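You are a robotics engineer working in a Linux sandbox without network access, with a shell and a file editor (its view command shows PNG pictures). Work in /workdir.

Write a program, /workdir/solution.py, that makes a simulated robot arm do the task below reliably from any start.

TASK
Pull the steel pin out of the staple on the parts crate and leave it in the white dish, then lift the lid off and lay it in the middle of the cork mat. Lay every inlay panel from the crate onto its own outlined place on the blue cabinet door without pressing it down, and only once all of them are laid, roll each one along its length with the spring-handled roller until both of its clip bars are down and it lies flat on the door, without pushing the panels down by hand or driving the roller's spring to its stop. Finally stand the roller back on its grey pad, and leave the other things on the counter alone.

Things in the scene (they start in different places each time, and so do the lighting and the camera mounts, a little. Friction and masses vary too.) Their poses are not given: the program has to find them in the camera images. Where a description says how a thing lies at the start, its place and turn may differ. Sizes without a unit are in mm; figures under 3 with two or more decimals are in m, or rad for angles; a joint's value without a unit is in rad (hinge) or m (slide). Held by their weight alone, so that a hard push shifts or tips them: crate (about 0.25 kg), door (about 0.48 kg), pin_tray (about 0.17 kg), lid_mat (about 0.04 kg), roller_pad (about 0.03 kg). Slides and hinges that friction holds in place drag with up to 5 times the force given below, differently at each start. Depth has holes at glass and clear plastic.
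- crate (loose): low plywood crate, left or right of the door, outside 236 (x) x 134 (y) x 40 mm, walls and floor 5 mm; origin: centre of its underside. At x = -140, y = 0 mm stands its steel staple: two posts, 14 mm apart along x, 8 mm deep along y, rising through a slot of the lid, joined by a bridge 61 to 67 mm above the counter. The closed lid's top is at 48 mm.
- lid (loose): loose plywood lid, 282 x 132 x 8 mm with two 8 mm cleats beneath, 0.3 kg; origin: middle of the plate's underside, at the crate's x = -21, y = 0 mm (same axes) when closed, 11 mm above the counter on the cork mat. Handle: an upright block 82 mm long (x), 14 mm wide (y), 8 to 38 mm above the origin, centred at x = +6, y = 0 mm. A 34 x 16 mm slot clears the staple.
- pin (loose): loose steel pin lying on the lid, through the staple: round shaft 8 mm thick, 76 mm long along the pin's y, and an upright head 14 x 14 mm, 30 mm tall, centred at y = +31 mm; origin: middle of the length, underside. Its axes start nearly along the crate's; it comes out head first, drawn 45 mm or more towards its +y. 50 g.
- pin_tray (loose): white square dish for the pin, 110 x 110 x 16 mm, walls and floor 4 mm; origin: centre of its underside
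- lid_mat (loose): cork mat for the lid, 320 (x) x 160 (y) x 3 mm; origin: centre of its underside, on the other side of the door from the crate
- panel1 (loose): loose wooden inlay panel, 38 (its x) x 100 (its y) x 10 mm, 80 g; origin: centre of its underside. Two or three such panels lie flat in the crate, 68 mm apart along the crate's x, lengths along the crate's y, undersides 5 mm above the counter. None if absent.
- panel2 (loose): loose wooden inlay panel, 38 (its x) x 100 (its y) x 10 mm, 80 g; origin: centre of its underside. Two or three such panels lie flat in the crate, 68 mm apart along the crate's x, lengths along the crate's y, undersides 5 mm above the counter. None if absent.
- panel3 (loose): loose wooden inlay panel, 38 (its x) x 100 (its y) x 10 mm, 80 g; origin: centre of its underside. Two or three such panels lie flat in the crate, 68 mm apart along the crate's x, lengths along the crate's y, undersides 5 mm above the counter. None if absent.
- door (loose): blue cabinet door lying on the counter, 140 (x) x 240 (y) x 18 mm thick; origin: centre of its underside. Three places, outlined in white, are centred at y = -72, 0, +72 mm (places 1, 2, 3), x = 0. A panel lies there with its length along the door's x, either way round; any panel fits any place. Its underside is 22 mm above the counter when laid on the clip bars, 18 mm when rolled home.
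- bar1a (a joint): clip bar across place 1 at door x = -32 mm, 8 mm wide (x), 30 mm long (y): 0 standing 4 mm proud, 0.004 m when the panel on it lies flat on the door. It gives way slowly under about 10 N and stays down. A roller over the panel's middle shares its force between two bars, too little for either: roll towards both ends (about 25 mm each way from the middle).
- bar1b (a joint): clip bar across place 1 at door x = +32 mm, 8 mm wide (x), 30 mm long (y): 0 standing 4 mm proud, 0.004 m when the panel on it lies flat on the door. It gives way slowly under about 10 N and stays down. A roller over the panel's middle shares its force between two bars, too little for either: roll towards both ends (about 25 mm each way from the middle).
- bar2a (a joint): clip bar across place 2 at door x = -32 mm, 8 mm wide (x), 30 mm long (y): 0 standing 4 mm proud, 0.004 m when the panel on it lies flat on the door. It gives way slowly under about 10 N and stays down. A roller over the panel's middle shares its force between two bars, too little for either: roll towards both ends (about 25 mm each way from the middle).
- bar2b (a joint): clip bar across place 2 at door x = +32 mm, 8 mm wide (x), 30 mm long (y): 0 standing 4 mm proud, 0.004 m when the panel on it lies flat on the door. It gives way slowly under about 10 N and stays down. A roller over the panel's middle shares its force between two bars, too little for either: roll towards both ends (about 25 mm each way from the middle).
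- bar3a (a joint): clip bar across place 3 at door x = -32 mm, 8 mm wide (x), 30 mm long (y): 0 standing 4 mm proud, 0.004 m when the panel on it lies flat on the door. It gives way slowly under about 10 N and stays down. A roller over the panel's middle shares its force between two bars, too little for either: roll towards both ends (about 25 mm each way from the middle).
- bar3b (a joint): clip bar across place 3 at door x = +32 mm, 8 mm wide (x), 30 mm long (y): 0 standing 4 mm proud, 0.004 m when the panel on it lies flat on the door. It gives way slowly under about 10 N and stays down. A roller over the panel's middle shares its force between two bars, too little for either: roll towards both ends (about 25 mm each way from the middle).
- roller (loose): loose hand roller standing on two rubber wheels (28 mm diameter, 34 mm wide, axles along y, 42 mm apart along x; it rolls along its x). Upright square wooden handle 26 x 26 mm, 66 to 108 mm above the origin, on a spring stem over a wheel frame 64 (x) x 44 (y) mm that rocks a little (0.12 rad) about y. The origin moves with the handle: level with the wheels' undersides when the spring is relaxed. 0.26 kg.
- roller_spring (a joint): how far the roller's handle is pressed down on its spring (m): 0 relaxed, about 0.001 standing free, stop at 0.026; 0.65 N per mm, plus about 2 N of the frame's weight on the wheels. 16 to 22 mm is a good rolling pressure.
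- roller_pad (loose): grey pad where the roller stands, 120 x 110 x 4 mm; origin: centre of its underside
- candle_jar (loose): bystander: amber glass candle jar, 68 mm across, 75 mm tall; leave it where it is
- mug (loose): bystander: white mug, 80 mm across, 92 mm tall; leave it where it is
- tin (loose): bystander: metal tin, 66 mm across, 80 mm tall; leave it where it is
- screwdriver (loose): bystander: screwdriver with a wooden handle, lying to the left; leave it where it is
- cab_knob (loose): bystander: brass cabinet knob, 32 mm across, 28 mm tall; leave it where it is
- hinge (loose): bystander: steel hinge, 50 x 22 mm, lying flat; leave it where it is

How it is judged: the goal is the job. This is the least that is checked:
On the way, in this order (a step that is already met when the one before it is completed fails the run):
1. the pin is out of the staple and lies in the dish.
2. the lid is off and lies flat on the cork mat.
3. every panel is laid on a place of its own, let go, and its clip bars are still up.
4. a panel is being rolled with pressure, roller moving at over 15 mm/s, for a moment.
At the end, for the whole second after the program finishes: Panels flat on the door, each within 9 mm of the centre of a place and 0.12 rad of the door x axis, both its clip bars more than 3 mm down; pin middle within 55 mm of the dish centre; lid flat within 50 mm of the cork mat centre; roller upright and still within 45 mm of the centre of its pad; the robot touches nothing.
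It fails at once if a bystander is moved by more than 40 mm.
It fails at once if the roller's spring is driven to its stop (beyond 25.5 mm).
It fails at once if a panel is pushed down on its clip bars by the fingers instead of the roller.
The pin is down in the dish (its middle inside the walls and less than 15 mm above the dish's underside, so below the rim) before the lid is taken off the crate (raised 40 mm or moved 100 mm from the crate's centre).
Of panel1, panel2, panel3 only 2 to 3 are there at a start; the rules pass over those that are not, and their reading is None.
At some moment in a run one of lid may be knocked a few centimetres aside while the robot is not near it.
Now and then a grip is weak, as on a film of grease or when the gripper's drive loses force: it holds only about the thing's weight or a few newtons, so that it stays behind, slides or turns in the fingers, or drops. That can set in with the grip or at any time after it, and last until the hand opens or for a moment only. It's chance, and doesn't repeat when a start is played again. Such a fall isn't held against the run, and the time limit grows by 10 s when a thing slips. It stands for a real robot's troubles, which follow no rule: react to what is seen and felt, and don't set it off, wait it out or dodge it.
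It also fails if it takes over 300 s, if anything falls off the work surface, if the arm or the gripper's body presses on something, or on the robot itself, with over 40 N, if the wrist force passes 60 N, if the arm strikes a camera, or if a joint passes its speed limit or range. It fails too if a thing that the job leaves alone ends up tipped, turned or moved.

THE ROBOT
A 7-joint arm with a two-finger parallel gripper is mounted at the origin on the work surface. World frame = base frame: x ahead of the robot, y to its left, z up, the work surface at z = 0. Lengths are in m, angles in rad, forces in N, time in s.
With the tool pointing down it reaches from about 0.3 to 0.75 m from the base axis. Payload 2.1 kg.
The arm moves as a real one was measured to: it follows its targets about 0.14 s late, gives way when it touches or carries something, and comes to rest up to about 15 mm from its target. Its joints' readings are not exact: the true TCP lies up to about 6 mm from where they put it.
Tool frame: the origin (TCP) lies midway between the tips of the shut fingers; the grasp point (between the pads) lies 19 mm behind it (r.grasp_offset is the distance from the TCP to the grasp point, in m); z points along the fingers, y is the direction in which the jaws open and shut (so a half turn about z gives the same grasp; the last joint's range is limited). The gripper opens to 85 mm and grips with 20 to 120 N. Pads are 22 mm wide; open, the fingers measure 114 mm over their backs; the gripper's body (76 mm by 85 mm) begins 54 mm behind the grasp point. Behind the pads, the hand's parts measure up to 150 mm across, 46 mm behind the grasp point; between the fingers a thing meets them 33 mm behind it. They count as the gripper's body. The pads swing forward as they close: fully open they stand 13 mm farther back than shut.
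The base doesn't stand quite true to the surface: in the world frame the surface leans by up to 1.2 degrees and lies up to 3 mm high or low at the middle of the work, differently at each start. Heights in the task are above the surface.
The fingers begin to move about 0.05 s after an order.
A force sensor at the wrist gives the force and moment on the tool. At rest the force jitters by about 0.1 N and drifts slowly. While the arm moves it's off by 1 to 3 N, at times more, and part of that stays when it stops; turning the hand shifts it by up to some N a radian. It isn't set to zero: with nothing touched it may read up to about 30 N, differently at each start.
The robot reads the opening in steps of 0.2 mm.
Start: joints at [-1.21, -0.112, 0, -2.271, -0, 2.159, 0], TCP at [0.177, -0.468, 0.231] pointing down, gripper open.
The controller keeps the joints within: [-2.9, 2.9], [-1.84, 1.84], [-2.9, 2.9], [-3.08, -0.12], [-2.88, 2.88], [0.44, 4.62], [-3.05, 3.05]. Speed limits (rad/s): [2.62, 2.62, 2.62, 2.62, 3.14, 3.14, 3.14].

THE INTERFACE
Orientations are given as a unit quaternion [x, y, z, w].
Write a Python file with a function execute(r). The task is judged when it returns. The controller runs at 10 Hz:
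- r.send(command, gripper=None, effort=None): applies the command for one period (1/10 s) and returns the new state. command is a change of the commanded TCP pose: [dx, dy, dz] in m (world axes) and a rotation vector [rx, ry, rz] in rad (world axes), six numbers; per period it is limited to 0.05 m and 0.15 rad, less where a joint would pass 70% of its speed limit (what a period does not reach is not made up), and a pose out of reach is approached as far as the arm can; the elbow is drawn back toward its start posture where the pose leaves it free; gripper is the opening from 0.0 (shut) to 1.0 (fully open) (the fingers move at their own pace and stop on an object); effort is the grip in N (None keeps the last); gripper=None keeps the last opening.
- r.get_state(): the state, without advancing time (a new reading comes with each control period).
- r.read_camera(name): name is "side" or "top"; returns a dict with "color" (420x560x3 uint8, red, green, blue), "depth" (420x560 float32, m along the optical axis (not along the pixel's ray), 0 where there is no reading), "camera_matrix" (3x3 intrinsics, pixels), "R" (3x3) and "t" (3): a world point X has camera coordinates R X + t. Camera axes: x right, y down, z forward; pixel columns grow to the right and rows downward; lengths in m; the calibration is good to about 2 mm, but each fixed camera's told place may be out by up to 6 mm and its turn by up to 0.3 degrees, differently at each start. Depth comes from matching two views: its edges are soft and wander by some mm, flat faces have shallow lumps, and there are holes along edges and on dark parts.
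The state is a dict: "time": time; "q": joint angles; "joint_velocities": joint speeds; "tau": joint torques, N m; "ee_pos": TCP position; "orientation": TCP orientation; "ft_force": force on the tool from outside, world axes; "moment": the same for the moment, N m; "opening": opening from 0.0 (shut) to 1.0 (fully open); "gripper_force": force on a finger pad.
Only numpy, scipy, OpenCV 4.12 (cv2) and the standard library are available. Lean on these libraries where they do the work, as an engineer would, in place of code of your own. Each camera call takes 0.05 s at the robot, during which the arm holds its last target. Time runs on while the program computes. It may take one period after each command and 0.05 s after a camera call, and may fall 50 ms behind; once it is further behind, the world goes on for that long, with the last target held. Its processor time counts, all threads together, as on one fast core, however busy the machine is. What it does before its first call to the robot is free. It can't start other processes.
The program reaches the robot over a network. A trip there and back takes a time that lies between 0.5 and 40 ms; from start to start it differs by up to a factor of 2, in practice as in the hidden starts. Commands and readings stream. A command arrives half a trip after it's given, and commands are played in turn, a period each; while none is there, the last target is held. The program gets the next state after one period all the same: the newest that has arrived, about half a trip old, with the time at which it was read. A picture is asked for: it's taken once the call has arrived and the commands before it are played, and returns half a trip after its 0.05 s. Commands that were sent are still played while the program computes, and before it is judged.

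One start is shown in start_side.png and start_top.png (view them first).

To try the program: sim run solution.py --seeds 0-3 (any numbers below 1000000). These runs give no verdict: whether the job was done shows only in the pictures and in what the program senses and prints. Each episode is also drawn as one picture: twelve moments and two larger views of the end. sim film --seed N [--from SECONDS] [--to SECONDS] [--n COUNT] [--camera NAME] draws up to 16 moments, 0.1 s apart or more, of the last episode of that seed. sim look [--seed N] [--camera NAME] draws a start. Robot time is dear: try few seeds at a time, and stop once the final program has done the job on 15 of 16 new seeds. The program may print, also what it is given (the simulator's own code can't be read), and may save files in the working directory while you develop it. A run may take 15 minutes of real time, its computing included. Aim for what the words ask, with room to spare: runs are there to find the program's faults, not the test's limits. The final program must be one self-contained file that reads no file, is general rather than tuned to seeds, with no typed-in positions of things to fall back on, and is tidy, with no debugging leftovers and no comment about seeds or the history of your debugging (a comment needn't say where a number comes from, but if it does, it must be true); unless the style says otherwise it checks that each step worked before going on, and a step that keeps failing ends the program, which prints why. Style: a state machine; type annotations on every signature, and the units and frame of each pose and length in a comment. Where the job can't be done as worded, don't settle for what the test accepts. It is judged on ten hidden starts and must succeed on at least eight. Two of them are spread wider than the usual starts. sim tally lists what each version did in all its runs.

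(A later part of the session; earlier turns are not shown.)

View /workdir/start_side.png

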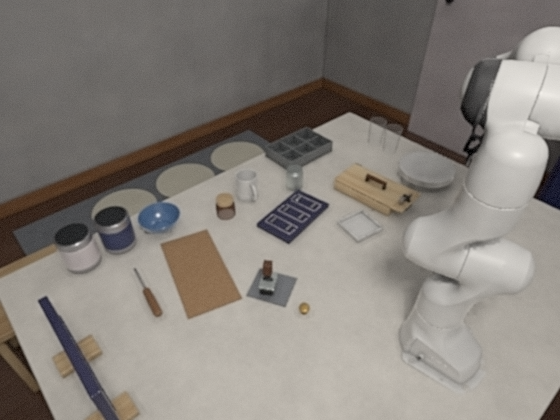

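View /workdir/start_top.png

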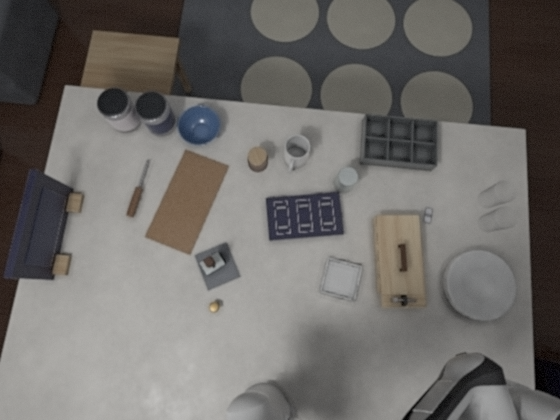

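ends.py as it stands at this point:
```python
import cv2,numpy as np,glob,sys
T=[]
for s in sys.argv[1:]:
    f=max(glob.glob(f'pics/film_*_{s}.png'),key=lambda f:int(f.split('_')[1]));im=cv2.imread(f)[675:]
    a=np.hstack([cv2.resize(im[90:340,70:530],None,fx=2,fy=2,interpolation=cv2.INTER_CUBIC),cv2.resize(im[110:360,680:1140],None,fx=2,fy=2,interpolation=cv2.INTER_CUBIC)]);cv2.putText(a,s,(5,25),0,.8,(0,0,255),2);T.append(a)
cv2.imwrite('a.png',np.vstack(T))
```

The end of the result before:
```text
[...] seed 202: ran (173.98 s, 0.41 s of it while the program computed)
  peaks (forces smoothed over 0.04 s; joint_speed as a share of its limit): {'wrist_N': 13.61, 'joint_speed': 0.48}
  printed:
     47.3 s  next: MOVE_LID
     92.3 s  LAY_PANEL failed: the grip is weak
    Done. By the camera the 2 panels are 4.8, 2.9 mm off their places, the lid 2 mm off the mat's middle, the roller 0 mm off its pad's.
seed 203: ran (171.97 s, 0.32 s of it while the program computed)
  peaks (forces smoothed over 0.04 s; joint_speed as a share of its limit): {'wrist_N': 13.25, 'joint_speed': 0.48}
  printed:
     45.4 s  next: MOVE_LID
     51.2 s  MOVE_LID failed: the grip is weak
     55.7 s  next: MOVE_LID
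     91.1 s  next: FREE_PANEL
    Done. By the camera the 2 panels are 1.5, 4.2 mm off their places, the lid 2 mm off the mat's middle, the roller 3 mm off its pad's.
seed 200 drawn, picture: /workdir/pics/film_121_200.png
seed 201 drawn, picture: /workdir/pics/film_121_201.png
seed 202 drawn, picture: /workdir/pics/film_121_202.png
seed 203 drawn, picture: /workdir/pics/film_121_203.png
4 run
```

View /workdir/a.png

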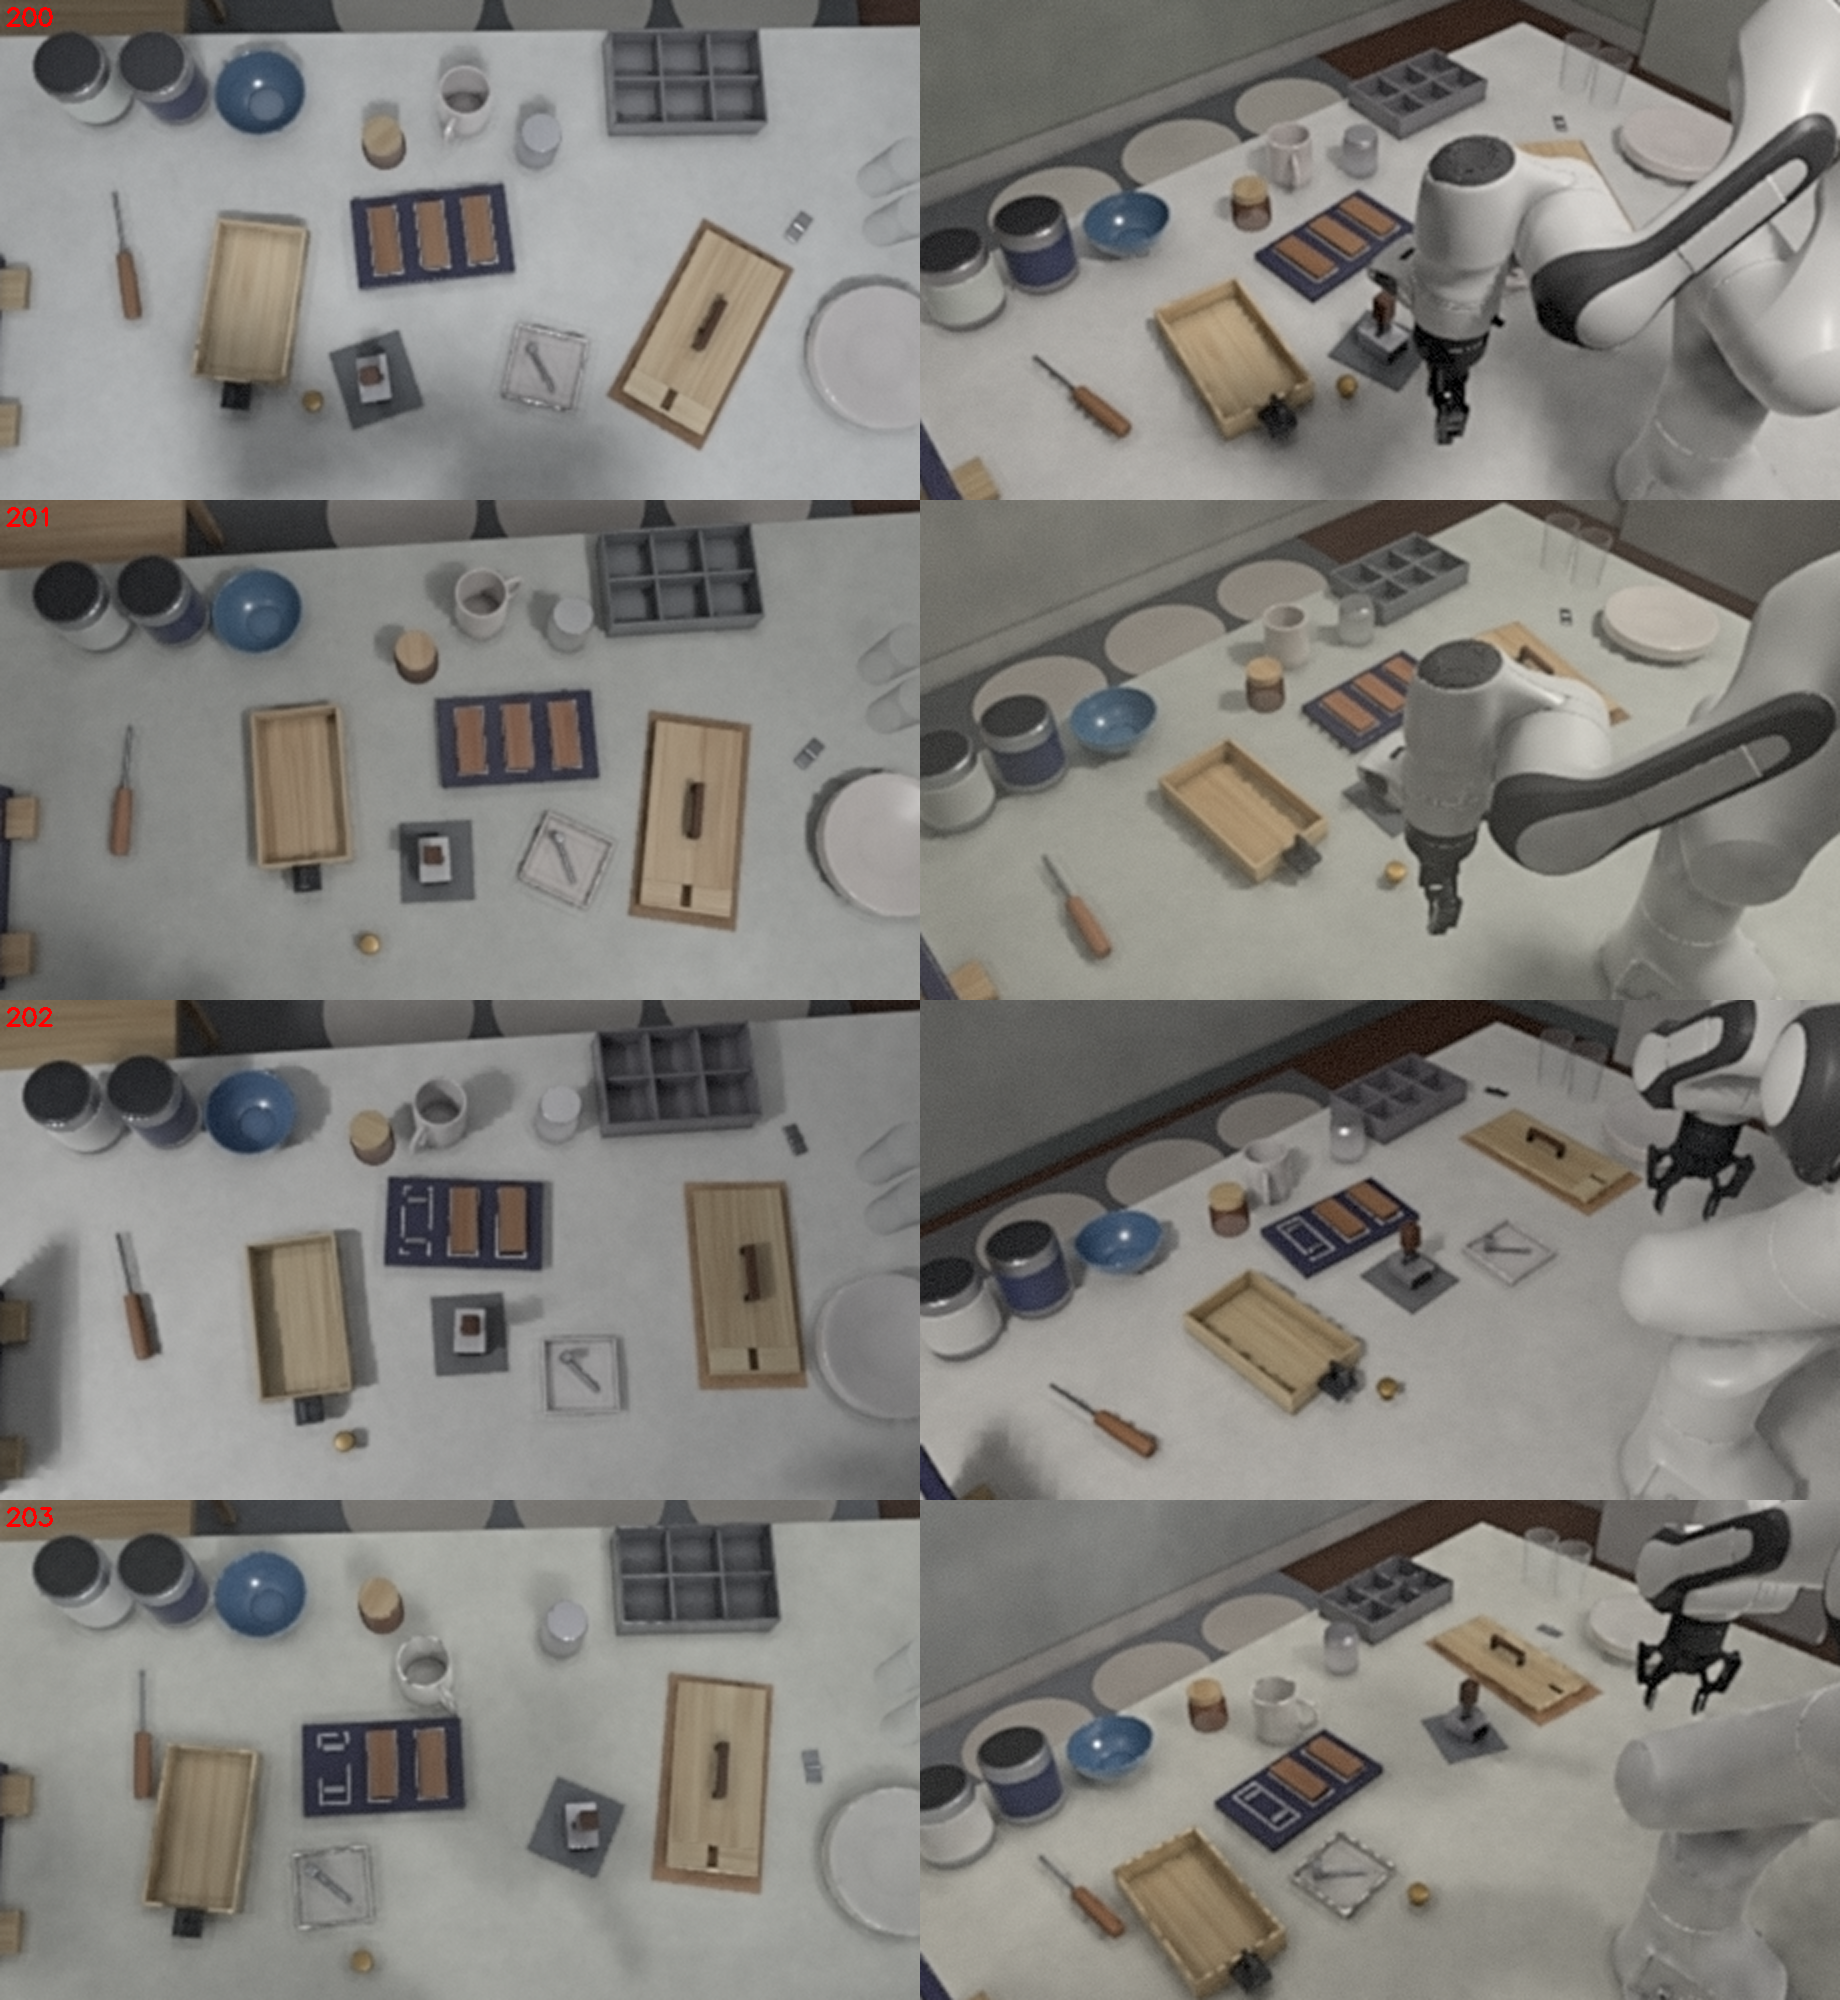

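```bash
cd /workdir && sim run solution.py --seeds 204-207 | grep -v "next: \(MOVE_PIN\|DONE\)\|drawn" ; python3 ends.py 204 205 206 207
```

View /workdir/a.png

```text
seed 204: ran (203.86 s, 0.47 s of it while the program computed)
  peaks (forces smoothed over 0.04 s; joint_speed as a share of its limit): {'wrist_N': 13.73, 'joint_speed': 0.45}
  printed:
     43.5 s  next: MOVE_LID
     61.0 s  next: MOVE_LID
     74.7 s  next: LAY_PANEL
     91.9 s  next: LAY_PANEL
    109.0 s  next: LAY_PANEL
    125.6 s  next: ROLL
    Done. By the camera the 3 panels are 2.5, 1.8, 2.9 mm off their places, the lid 2 mm off the mat's middle, the roller 1 mm off its pad's.
seed 205: ran (183.22 s, 0.4 s of it while the program computed)
  peaks (forces smoothed over 0.04 s; joint_speed as a share of its limit): {'wrist_N': 14.19, 'joint_speed': 0.46}
  printed:
     45.1 s  next: MOVE_LID
     62.5 s  next: MOVE_LID
     75.4 s  next: LAY_PANEL
     92.3 s  next: LAY_PANEL
    106.9 s  next: LAY_PANEL
    125.0 s  next: ROLL
    Done. By the camera the 2 panels are 1.9, 2.0 mm off their places, the lid 1 mm off the mat's middle, the roller 1 mm off its pad's.
seed 206: ran (165.06 s, 0.3 s of it while the program computed)
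  peaks (forces smoothed over 0.04 s; joint_speed as a share of its limit): {'wrist_N': 13.01, 'joint_speed': 0.51}
  printed:
     43.1 s  next: MOVE_LID
     60.3 s  next: LAY_PANEL
     78.1 s  next: MOVE_LID
     91.8 s  next: LAY_PANEL
    109.8 s  next: ROLL
    Done. By the camera the 2 panels are 1.3, 1.8 mm off their places, the lid 3 mm off the mat's middle, the roller 2 mm off its pad's.
seed 207: ran (170.13 s, 0.4 s of it while the program computed)
  peaks (forces smoothed over 0.04 s; joint_speed as a share of its limit): {'wrist_N': 14.0, 'joint_speed': 0.45}
  printed:
     47.1 s  next: MOVE_LID
     65.3 s  next: LAY_PANEL
     82.8 s  next: LAY_PANEL
     96.5 s  next: LAY_PANEL
    114.8 s  next: ROLL
    Done. By the camera the 2 panels are 1.2, 2.8 mm off their places, the lid 4 mm off the mat's middle, the roller 3 mm off its pad's.
4 run
```

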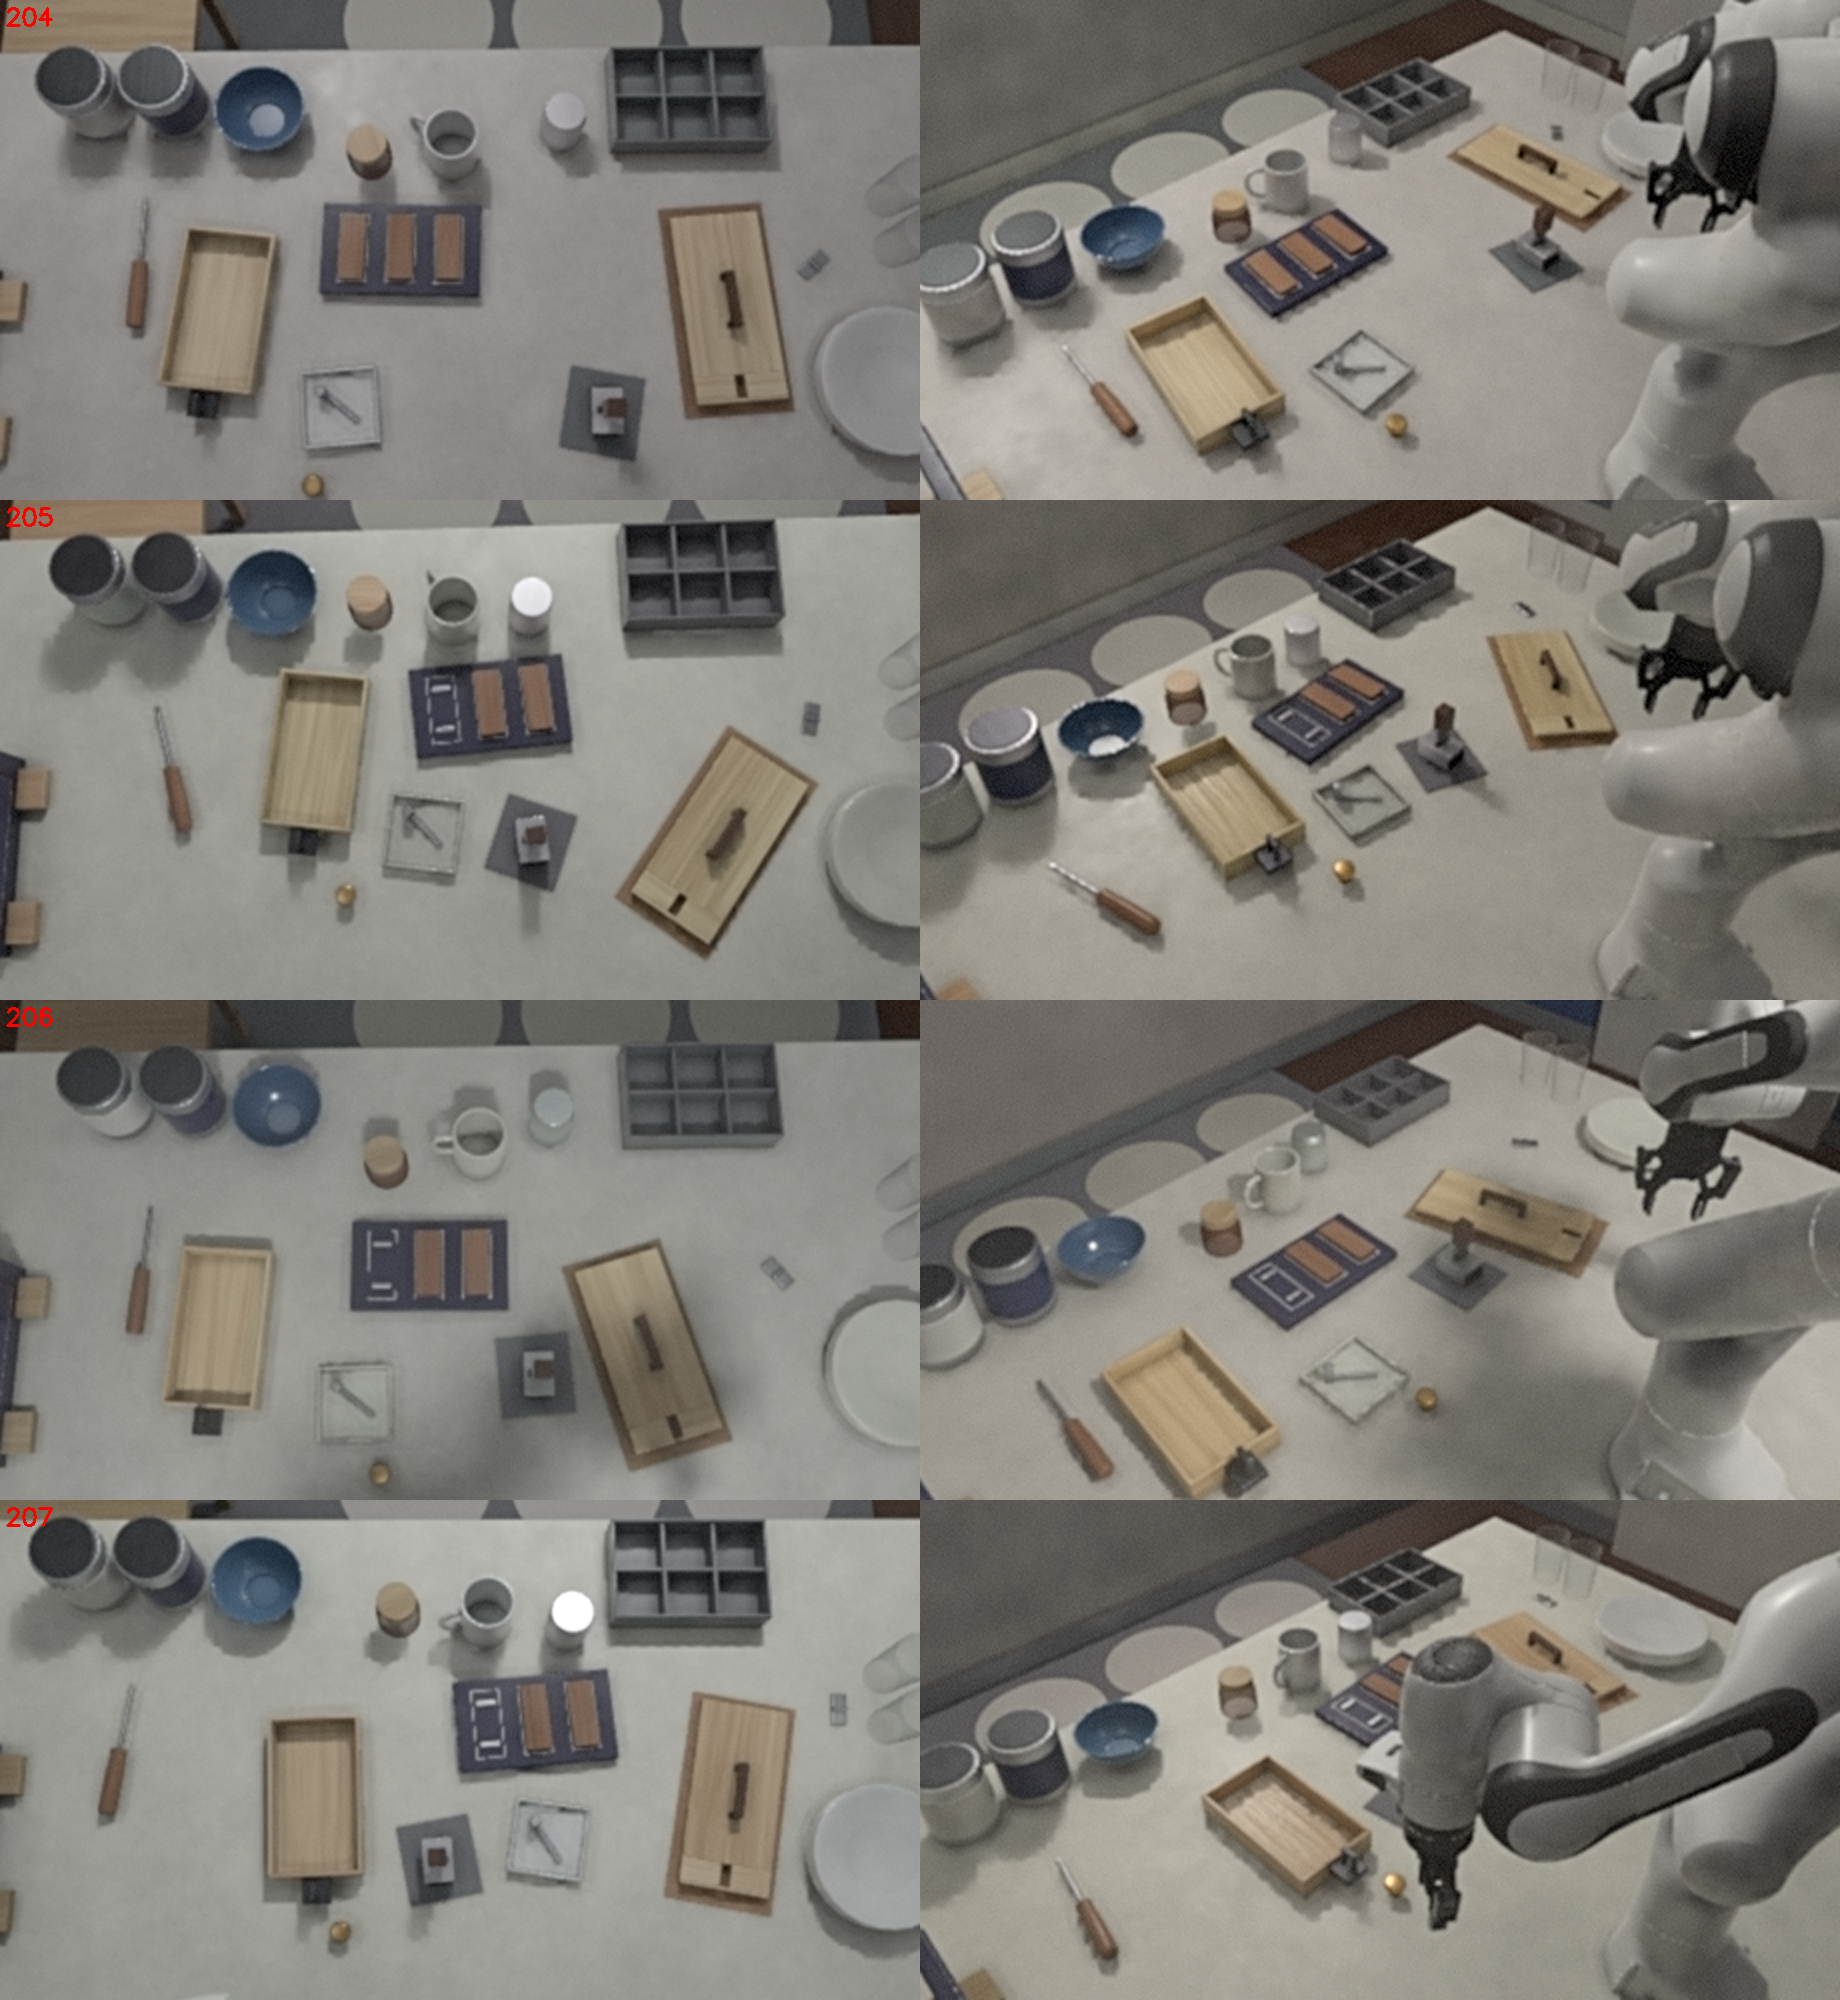

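```bash
cd /workdir && sim run solution.py --seeds 208-211 | grep -v "next: \(DONE\)\|drawn" ; python3 ends.py 208 209 210 211
```

View /workdir/a.png

```text
seed 208: ran (216.52 s, 0.61 s of it while the program computed)
  peaks (forces smoothed over 0.04 s; joint_speed as a share of its limit): {'wrist_N': 13.04, 'joint_speed': 0.47}
  printed:
     28.5 s  next: MOVE_PIN
     46.0 s  next: MOVE_LID
     65.1 s  next: LAY_PANEL
     73.4 s  LAY_PANEL failed: the grip is weak
     77.5 s  next: LAY_PANEL
     92.8 s  next: LAY_PANEL
    101.0 s  LAY_PANEL failed: the grip is weak
    105.2 s  next: LAY_PANEL
    120.8 s  next: LAY_PANEL
    138.9 s  next: ROLL
    Done. By the camera the 3 panels are 4.4, 0.9, 0.9 mm off their places, the lid 10 mm off the mat's middle, the roller 2 mm off its pad's.
seed 209: ran (196.7 s, 0.45 s of it while the program computed)
  peaks (forces smoothed over 0.04 s; joint_speed as a share of its limit): {'wrist_N': 13.95, 'joint_speed': 0.46}
  printed:
     28.9 s  next: MOVE_PIN
     46.2 s  next: MOVE_LID
     64.3 s  next: LAY_PANEL
     81.9 s  next: LAY_PANEL
    100.5 s  next: LAY_PANEL
    119.4 s  next: ROLL
    Done. By the camera the 3 panels are 2.2, 1.2, 3.8 mm off their places, the lid 3 mm off the mat's middle, the roller 1 mm off its pad's.
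seed 210: ran (159.05 s, 0.35 s of it while the program computed)
  peaks (forces smoothed over 0.04 s; joint_speed as a share of its limit): {'wrist_N': 13.13, 'joint_speed': 0.47}
  printed:
     28.9 s  next: MOVE_PIN
     46.4 s  next: MOVE_LID
     66.0 s  next: LAY_PANEL
     84.2 s  next: LAY_PANEL
    102.1 s  next: ROLL
    Done. By the camera the 2 panels are 0.4, 1.6 mm off their places, the lid 5 mm off the mat's middle, the roller 1 mm off its pad's.
seed 211: ran (196.65 s, 0.54 s of it while the program computed)
  peaks (forces smoothed over 0.04 s; joint_speed as a share of its limit): {'wrist_N': 13.15, 'joint_speed': 0.49}
  printed:
     27.6 s  next: MOVE_PIN
     42.9 s  next: MOVE_LID
     59.8 s  next: LAY_PANEL
     68.3 s  LAY_PANEL failed: the grip is weak
     72.3 s  next: LAY_PANEL
     87.5 s  next: LAY_PANEL
    104.5 s  next: LAY_PANEL
    120.9 s  next: ROLL
    Done. By the camera the 3 panels are 5.0, 2.2, 3.9 mm off their places, the lid 3 mm off the mat's middle, the roller 1 mm off its pad's.
4 run
```

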